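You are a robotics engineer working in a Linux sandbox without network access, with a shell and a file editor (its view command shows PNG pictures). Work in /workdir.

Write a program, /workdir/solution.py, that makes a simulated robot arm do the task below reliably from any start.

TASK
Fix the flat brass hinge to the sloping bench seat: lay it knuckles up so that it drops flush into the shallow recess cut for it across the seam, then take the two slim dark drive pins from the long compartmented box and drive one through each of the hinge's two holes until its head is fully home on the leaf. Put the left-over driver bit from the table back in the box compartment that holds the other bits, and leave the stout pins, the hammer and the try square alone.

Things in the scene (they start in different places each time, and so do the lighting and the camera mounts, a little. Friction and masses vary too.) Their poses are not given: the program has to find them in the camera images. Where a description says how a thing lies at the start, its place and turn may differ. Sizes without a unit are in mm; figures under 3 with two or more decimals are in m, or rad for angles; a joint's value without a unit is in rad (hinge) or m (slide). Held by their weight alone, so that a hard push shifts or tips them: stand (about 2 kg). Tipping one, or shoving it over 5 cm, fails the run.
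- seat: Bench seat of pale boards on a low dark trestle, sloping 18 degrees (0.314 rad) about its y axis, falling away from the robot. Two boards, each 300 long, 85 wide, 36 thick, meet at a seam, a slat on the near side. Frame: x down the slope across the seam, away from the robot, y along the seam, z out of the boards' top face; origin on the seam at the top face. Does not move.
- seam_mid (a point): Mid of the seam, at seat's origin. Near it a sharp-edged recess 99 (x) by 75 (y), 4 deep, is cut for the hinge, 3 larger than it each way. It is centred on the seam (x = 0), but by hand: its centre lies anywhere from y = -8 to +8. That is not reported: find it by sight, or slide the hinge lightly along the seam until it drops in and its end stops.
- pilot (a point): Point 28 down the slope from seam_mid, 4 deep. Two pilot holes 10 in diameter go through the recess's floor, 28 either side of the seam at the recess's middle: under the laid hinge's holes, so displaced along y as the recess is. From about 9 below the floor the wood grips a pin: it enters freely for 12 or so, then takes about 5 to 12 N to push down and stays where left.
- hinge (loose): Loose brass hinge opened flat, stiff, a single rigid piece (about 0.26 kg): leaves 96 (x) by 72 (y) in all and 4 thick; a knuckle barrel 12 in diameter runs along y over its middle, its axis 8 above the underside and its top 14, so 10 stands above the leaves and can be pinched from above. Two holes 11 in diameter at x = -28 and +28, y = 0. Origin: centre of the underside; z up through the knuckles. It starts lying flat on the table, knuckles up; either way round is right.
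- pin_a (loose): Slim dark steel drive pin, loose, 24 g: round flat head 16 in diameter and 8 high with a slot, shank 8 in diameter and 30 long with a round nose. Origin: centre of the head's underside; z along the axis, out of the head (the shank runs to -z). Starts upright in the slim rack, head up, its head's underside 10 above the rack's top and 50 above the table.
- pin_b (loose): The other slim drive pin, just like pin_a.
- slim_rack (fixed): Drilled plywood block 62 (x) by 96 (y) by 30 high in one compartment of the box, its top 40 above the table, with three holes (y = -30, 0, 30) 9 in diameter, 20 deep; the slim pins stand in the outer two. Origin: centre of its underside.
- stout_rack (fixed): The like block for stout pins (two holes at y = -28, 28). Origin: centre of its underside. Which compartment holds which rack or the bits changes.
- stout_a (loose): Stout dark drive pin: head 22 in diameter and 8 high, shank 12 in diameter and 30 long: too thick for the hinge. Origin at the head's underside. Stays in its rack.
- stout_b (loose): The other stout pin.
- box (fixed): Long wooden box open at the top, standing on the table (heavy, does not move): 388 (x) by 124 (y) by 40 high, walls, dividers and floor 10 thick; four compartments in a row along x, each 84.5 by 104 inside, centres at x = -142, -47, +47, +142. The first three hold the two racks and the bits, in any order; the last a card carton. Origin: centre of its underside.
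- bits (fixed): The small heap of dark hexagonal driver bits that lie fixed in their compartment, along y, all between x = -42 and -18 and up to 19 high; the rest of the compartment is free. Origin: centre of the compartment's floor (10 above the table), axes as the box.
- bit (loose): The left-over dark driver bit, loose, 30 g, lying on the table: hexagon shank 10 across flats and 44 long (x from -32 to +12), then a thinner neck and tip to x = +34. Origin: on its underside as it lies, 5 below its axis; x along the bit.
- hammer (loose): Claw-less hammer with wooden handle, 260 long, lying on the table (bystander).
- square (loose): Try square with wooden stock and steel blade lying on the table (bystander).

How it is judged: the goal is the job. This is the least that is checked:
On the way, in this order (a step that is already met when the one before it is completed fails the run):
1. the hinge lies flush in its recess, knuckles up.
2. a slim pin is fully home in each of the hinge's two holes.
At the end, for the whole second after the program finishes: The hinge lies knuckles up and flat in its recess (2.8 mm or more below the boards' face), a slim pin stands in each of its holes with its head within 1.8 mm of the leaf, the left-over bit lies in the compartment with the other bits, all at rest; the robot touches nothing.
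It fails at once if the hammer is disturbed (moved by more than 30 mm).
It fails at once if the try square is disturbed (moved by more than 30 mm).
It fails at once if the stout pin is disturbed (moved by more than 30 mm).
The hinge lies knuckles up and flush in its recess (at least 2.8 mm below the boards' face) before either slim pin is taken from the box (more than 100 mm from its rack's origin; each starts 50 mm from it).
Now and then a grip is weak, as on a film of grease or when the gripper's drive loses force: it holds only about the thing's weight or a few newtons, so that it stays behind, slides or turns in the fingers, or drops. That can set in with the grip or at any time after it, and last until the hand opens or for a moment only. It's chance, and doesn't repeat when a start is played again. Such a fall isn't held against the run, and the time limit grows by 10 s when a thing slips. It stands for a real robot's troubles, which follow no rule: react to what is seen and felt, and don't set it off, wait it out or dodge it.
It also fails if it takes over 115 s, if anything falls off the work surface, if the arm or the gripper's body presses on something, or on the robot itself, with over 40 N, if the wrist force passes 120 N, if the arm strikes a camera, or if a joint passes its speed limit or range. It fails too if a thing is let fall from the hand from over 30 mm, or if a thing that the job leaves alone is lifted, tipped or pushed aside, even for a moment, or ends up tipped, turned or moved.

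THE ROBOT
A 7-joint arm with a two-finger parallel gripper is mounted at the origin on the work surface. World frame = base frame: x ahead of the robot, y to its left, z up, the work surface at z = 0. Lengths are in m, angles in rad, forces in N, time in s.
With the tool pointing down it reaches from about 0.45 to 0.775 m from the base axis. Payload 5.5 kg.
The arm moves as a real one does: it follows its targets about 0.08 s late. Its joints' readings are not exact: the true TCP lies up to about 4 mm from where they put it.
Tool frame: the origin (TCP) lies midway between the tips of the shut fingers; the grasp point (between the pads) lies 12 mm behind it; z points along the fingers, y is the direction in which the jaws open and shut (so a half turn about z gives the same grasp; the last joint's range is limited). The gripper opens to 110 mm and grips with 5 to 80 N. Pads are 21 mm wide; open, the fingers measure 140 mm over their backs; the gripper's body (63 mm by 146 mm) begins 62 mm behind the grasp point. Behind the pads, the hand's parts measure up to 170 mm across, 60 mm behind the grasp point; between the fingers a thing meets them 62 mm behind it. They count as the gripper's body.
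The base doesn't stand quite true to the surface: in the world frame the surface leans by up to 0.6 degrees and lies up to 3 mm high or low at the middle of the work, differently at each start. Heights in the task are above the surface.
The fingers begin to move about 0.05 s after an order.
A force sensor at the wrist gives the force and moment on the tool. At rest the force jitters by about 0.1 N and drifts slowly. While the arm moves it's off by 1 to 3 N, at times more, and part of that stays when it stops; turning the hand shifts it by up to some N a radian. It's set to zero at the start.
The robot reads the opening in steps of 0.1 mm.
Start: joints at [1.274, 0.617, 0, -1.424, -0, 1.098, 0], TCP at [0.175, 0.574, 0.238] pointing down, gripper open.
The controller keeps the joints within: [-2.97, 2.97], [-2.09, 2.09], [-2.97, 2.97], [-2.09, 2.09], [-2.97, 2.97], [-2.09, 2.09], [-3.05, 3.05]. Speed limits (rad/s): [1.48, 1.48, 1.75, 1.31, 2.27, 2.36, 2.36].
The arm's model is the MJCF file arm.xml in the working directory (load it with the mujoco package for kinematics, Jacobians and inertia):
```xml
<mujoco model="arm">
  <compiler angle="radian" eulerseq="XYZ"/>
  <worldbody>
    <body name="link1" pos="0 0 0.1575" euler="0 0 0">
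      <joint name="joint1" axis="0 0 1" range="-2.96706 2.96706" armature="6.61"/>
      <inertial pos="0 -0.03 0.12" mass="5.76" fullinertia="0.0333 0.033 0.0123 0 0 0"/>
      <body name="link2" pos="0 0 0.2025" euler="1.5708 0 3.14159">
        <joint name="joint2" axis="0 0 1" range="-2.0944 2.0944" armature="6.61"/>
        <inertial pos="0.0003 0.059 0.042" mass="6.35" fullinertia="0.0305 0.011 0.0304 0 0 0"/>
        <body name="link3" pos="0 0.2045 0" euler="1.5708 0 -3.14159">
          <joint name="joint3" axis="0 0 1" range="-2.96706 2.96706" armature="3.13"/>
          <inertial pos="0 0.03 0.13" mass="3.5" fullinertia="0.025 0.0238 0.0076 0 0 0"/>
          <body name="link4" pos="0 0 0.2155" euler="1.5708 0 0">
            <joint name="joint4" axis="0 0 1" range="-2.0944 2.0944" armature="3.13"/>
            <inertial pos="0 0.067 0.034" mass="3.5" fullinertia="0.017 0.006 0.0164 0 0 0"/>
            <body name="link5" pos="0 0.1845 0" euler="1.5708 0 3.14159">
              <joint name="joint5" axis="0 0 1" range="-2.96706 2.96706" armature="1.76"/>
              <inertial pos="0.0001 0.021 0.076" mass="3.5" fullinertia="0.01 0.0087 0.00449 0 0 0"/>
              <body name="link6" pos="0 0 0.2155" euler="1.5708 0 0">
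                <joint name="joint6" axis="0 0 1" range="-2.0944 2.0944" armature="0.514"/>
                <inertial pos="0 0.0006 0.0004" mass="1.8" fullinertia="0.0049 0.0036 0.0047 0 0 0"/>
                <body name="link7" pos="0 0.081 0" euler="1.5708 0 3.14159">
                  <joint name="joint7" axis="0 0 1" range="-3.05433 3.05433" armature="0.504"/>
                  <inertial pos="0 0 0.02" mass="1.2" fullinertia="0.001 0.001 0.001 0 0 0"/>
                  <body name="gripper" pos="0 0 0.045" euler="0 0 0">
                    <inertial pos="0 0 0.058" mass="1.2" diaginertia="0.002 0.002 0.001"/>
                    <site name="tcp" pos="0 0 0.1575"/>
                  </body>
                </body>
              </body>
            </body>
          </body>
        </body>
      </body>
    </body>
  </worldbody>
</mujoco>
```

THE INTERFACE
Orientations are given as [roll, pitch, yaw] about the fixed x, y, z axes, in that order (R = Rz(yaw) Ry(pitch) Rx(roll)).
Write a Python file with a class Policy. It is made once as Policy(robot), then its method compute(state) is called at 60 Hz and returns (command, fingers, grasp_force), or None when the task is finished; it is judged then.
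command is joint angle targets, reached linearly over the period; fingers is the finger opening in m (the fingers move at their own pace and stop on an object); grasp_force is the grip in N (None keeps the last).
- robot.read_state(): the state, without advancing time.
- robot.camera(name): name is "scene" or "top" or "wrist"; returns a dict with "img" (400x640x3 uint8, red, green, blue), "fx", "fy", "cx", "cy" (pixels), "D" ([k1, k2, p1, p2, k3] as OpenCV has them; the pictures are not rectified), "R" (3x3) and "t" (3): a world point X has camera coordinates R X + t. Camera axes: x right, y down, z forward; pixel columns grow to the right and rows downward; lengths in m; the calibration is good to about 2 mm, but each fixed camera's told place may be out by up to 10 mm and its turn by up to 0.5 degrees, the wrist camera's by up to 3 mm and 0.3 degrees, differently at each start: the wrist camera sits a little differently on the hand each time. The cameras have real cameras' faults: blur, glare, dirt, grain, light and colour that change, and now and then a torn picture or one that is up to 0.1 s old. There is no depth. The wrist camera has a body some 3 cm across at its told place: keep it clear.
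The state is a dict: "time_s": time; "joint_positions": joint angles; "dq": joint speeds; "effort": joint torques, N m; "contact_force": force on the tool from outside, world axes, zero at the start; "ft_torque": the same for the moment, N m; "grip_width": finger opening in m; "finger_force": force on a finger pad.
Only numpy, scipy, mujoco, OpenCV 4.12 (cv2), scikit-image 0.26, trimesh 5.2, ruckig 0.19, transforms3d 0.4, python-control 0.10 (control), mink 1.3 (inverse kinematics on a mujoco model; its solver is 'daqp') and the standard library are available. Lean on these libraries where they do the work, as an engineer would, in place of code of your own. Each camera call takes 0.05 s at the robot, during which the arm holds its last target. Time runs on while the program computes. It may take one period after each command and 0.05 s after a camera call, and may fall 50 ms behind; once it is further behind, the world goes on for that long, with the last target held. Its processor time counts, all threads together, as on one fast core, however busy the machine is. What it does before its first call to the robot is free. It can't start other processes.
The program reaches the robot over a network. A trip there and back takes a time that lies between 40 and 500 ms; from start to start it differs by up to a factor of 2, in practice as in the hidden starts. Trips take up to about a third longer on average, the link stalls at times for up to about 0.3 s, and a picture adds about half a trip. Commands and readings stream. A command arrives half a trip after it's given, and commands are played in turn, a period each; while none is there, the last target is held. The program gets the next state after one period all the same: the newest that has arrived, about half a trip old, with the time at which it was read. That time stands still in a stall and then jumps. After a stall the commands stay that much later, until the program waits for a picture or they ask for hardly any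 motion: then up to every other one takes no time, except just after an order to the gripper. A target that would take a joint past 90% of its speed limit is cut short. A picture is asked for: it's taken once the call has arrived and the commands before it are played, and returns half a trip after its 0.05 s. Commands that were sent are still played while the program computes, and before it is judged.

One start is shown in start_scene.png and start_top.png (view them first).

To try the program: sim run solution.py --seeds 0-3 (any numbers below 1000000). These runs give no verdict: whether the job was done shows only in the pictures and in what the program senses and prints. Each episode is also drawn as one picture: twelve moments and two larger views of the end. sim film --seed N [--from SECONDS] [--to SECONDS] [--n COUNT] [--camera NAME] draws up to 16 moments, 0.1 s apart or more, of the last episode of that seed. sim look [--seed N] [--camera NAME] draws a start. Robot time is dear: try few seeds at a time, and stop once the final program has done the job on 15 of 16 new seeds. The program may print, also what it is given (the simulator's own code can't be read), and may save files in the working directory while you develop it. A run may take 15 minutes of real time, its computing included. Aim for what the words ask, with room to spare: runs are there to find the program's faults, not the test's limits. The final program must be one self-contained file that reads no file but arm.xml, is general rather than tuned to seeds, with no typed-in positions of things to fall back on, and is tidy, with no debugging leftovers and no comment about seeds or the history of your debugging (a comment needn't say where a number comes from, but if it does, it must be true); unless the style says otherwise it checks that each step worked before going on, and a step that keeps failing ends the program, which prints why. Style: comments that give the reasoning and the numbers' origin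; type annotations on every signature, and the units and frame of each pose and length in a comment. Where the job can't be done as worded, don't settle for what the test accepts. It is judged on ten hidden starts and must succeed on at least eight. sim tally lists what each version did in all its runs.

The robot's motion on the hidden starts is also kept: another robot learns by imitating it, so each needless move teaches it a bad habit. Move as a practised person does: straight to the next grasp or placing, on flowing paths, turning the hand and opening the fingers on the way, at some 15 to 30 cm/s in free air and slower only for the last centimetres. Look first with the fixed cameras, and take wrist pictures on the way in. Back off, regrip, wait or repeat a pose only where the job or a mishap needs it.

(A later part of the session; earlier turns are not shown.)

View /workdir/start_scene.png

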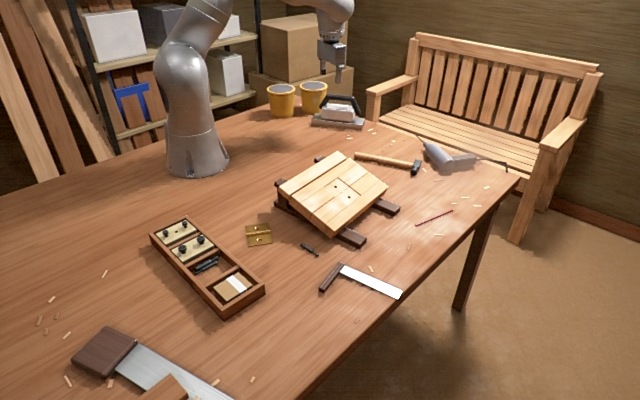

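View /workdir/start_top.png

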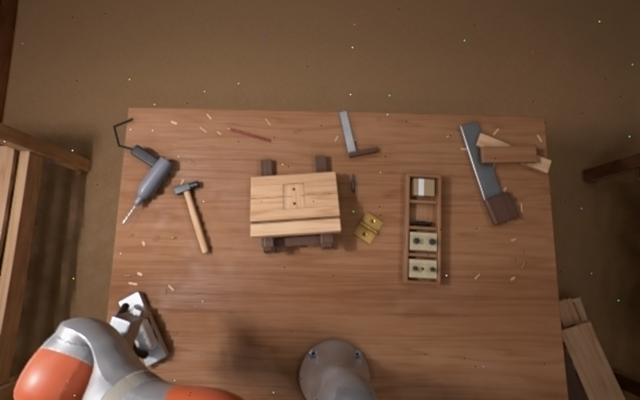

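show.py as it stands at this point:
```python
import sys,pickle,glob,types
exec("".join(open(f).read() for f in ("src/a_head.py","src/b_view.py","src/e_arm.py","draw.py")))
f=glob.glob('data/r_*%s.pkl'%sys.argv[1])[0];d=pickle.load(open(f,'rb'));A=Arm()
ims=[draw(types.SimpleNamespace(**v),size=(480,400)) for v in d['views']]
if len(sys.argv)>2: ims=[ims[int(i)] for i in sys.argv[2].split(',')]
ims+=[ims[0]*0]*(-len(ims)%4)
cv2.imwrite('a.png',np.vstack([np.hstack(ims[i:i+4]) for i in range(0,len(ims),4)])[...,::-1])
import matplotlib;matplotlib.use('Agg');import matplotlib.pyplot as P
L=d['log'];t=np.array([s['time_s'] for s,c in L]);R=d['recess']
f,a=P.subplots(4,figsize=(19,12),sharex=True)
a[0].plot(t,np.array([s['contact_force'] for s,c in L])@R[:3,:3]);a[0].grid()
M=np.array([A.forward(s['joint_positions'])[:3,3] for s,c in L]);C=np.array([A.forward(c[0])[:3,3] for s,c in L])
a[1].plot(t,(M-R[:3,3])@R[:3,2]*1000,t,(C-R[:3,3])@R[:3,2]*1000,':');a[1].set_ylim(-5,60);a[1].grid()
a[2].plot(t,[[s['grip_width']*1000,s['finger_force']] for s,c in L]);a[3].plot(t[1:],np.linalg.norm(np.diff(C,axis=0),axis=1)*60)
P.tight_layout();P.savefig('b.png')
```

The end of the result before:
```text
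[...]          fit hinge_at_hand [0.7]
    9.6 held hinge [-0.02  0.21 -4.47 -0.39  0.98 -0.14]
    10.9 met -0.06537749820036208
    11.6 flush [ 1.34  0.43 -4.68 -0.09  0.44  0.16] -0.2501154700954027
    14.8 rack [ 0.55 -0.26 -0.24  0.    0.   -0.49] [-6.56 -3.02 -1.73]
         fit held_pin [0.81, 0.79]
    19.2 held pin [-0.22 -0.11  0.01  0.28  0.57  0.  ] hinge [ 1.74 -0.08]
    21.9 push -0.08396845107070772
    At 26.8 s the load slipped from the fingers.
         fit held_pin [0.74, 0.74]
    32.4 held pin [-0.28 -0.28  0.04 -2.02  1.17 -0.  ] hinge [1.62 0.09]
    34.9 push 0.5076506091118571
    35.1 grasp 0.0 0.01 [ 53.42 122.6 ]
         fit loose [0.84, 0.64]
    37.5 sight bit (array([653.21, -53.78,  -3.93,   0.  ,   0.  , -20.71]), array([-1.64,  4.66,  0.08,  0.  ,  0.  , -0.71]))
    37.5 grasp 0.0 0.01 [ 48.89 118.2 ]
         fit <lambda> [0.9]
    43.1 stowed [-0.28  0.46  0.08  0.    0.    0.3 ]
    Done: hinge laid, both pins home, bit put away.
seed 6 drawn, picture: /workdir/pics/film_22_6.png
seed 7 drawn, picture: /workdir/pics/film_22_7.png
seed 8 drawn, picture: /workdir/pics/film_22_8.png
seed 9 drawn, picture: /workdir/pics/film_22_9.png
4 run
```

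```bash
cd /workdir; cat > sh2.py <<'E'
import sys,pickle,glob,types
exec("".join(open(f).read() for f in ("src/a_head.py","draw.py")))
o=[]
for a in sys.argv[1:]:
    n,i,*k=a.split(':');v=dict(pickle.load(open(glob.glob('data/r_*%s.pkl'%n)[0],'rb'))['views'][int(i)])
    if k: v['dbg']=[v['dbg'][int(k[0])]] if k[0] else []
    o.append(draw(types.SimpleNamespace(**v),6,(640,500)))
o+=[o[0]*0]*(-len(o)%3)
cv2.imwrite('a.png',np.vstack([np.hstack(o[i:i+3]) for i in range(0,len(o),3)])[...,::-1])
E
python show.py 957131; python sh2.py 957178:3 957131:5 957178:9:0 957178:9:2 957178:10: 957131:9:0 957131:9:8 957131:7:2 957178:7:
```

View /workdir/a.png

View /workdir/b.png

```text
Traceback (most recent call last):
  File "/workdir/sh2.py", line 6, in <module>
    if k: v['dbg']=[v['dbg'][int(k[0])]] if k[0] else []
                    ~~~~~~~~^^^^^^^^^^^
IndexError: list index out of range
```

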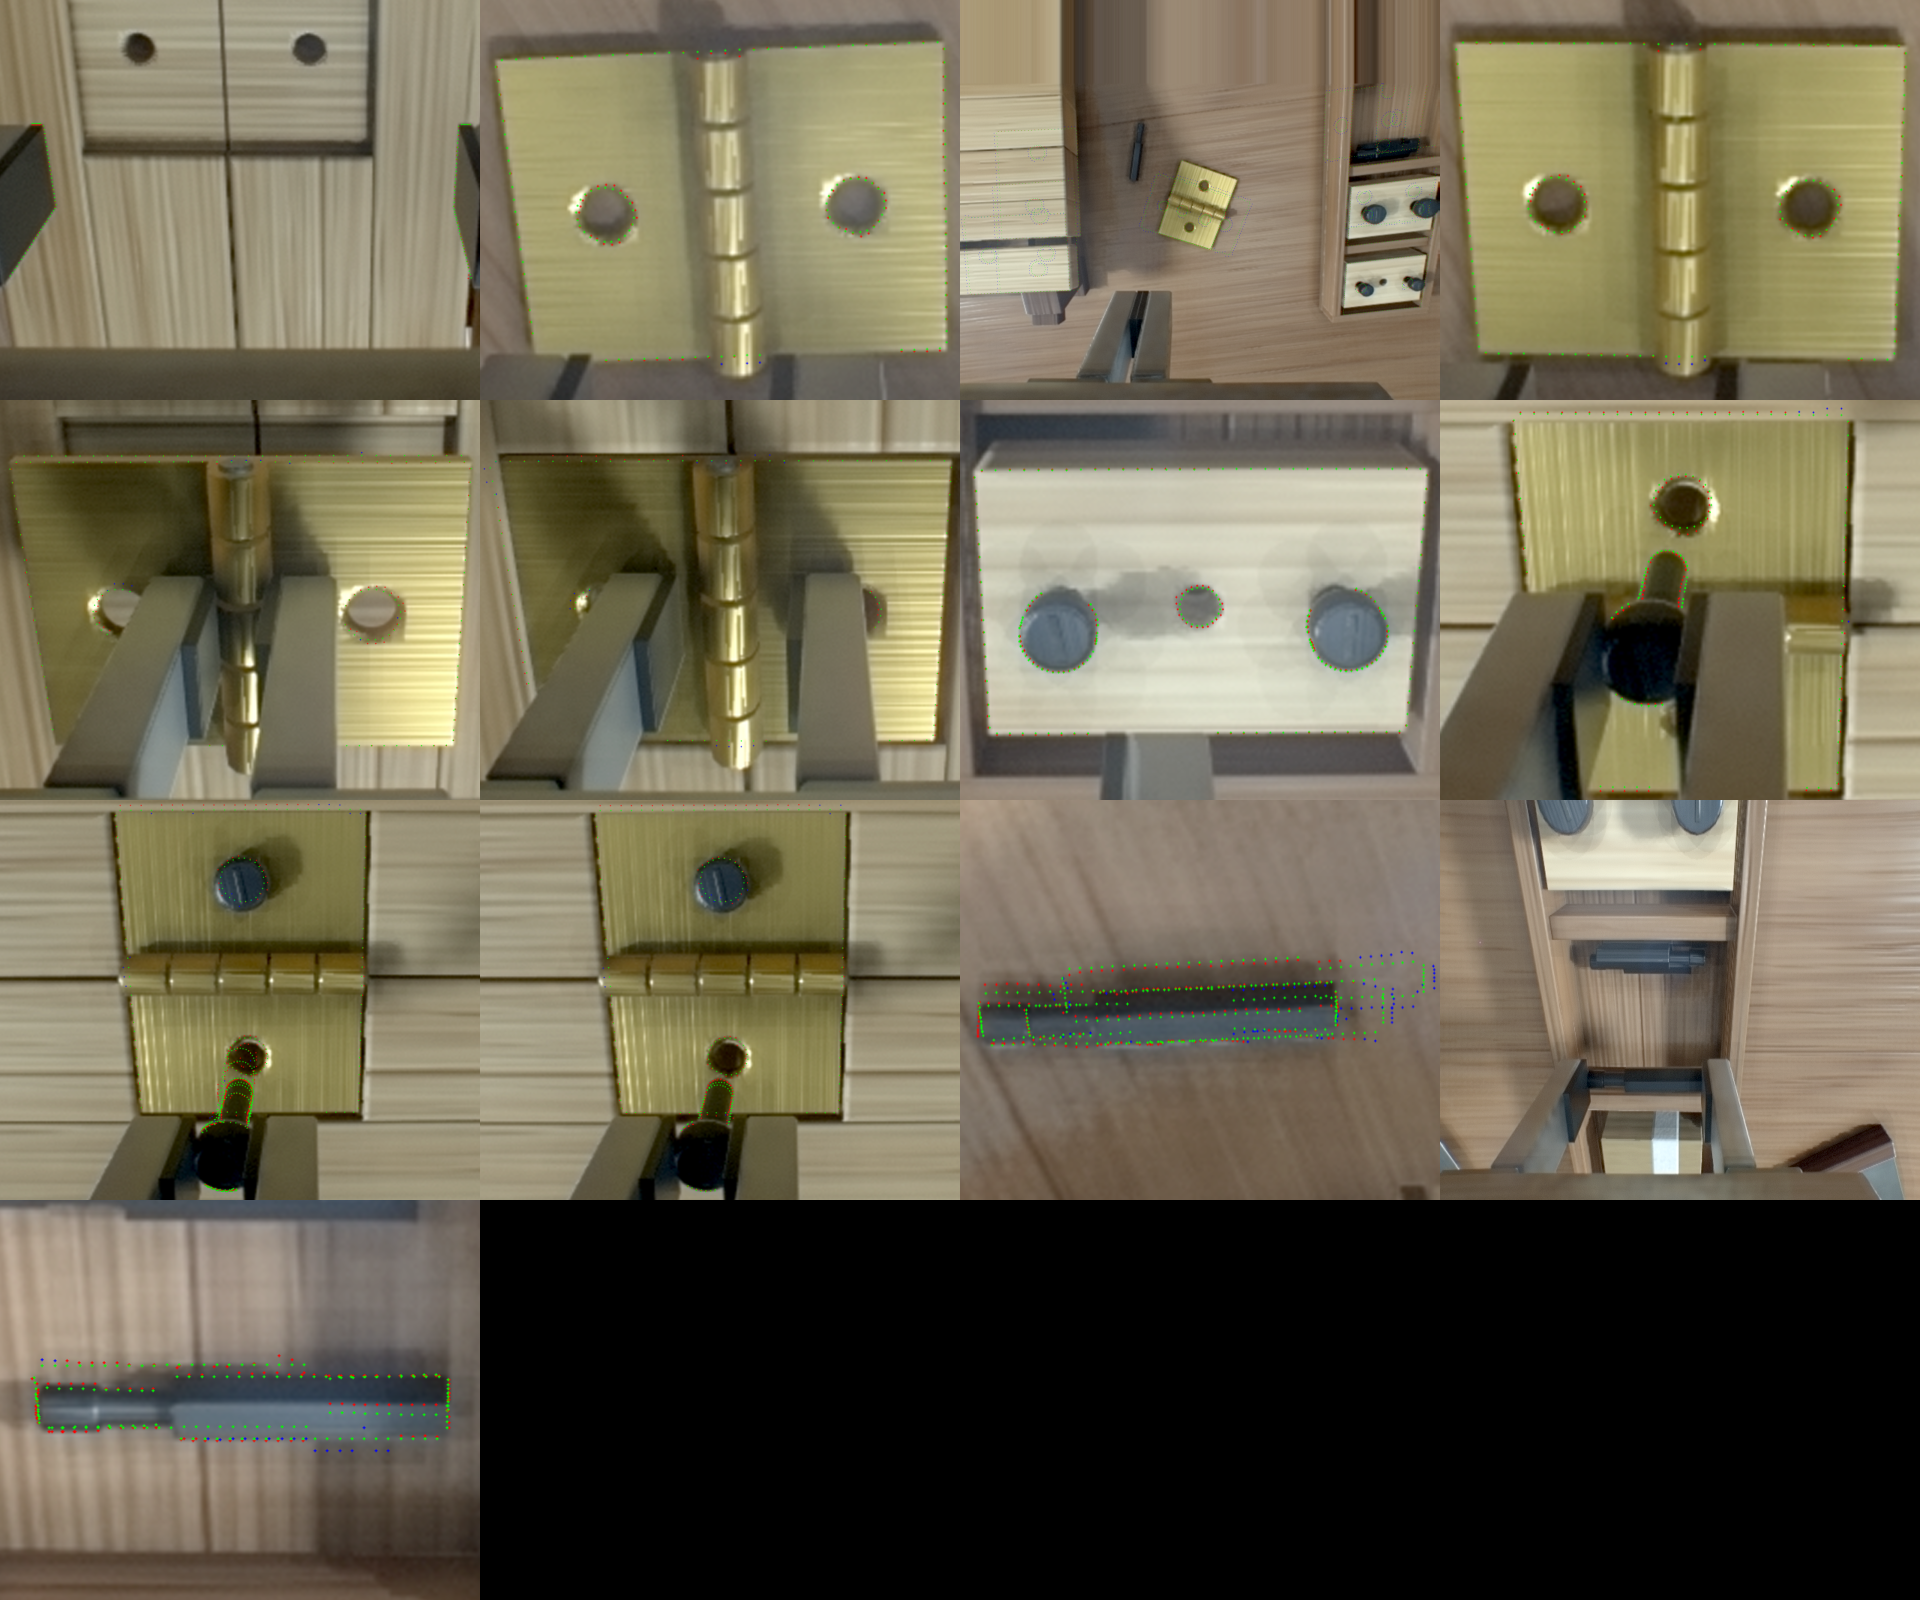

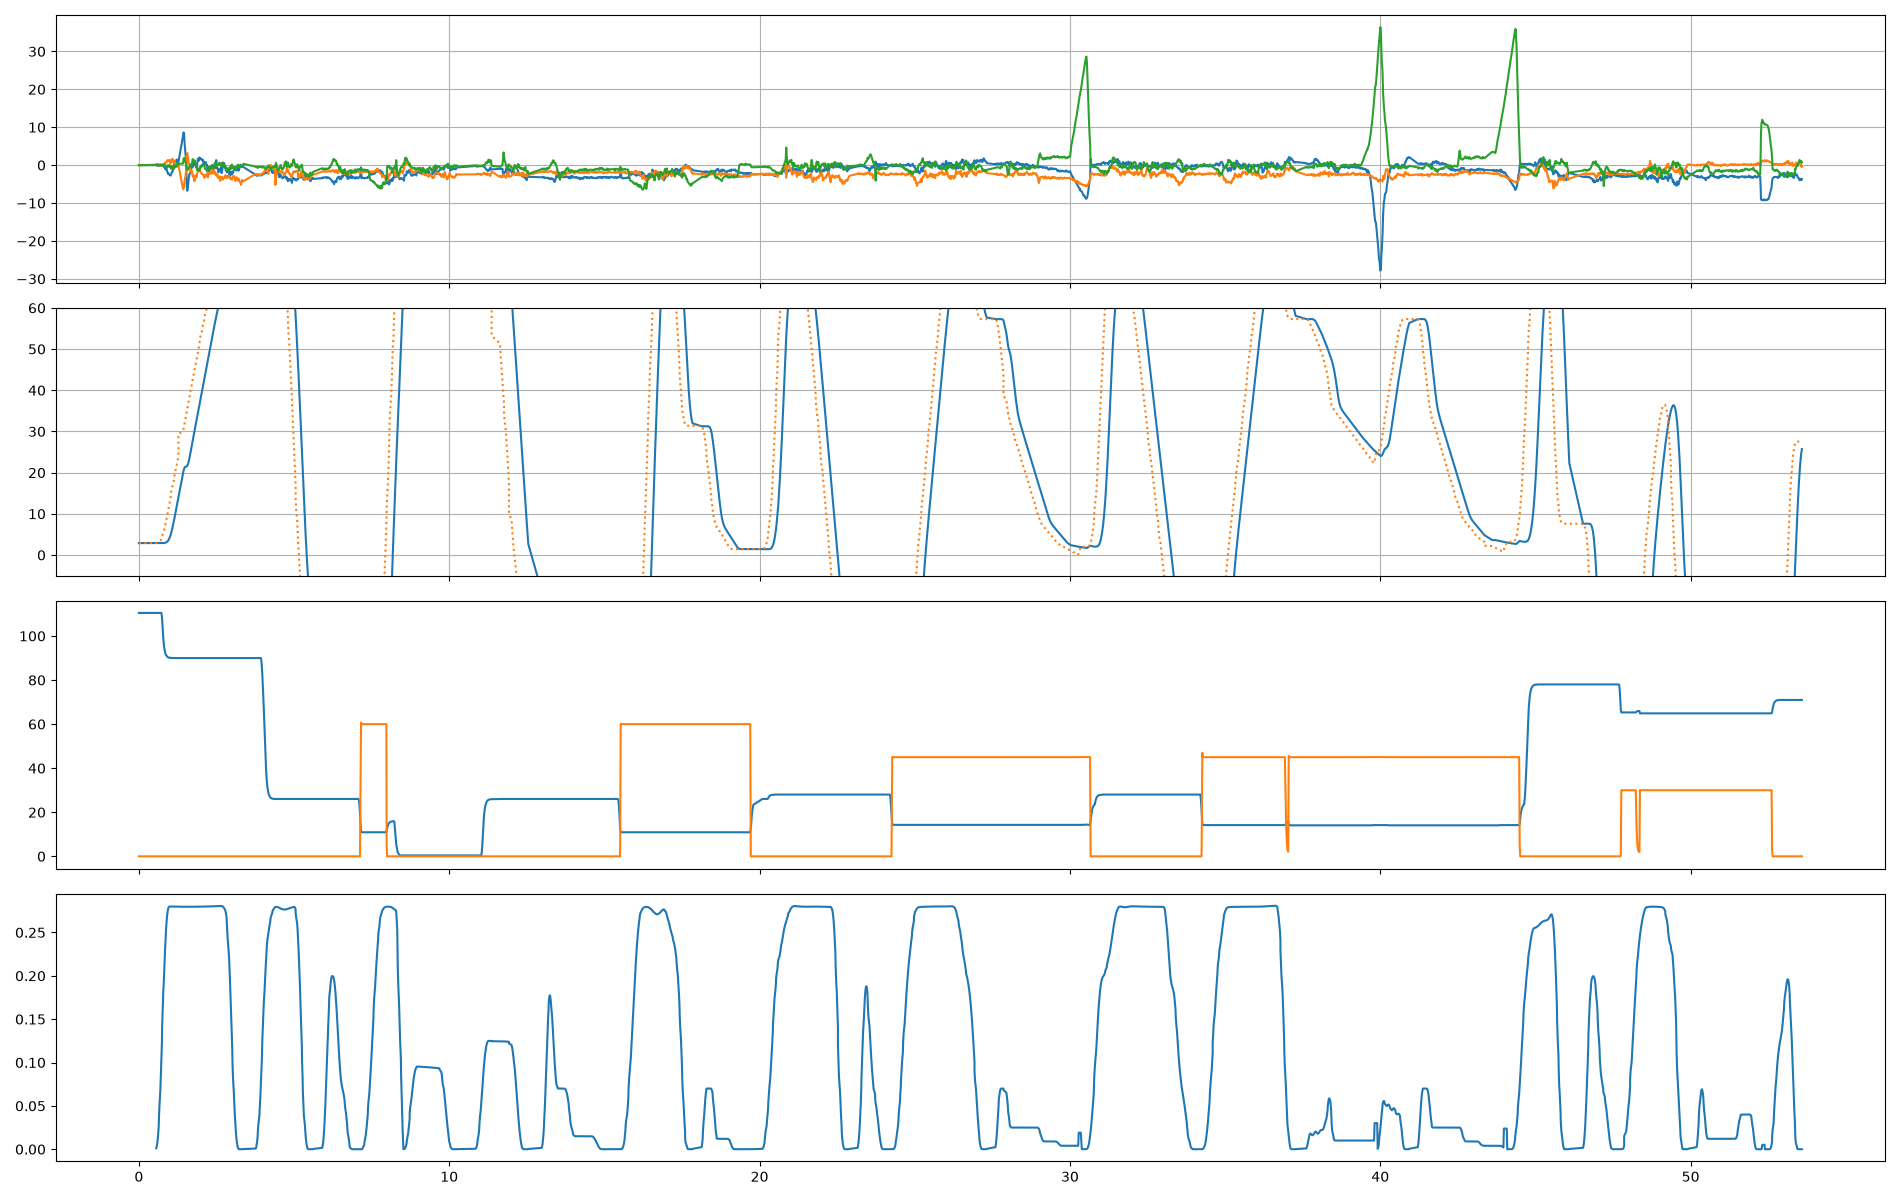

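```bash
cd /workdir; python sh2.py 957178:3 957131:8:0 957131:9:0 957178:8:0 957178:9:0 957178:9:1  957178:9:2 957178:10:0 957178:7:0
```

View /workdir/a.png

View /workdir/pics/film_22_6.png

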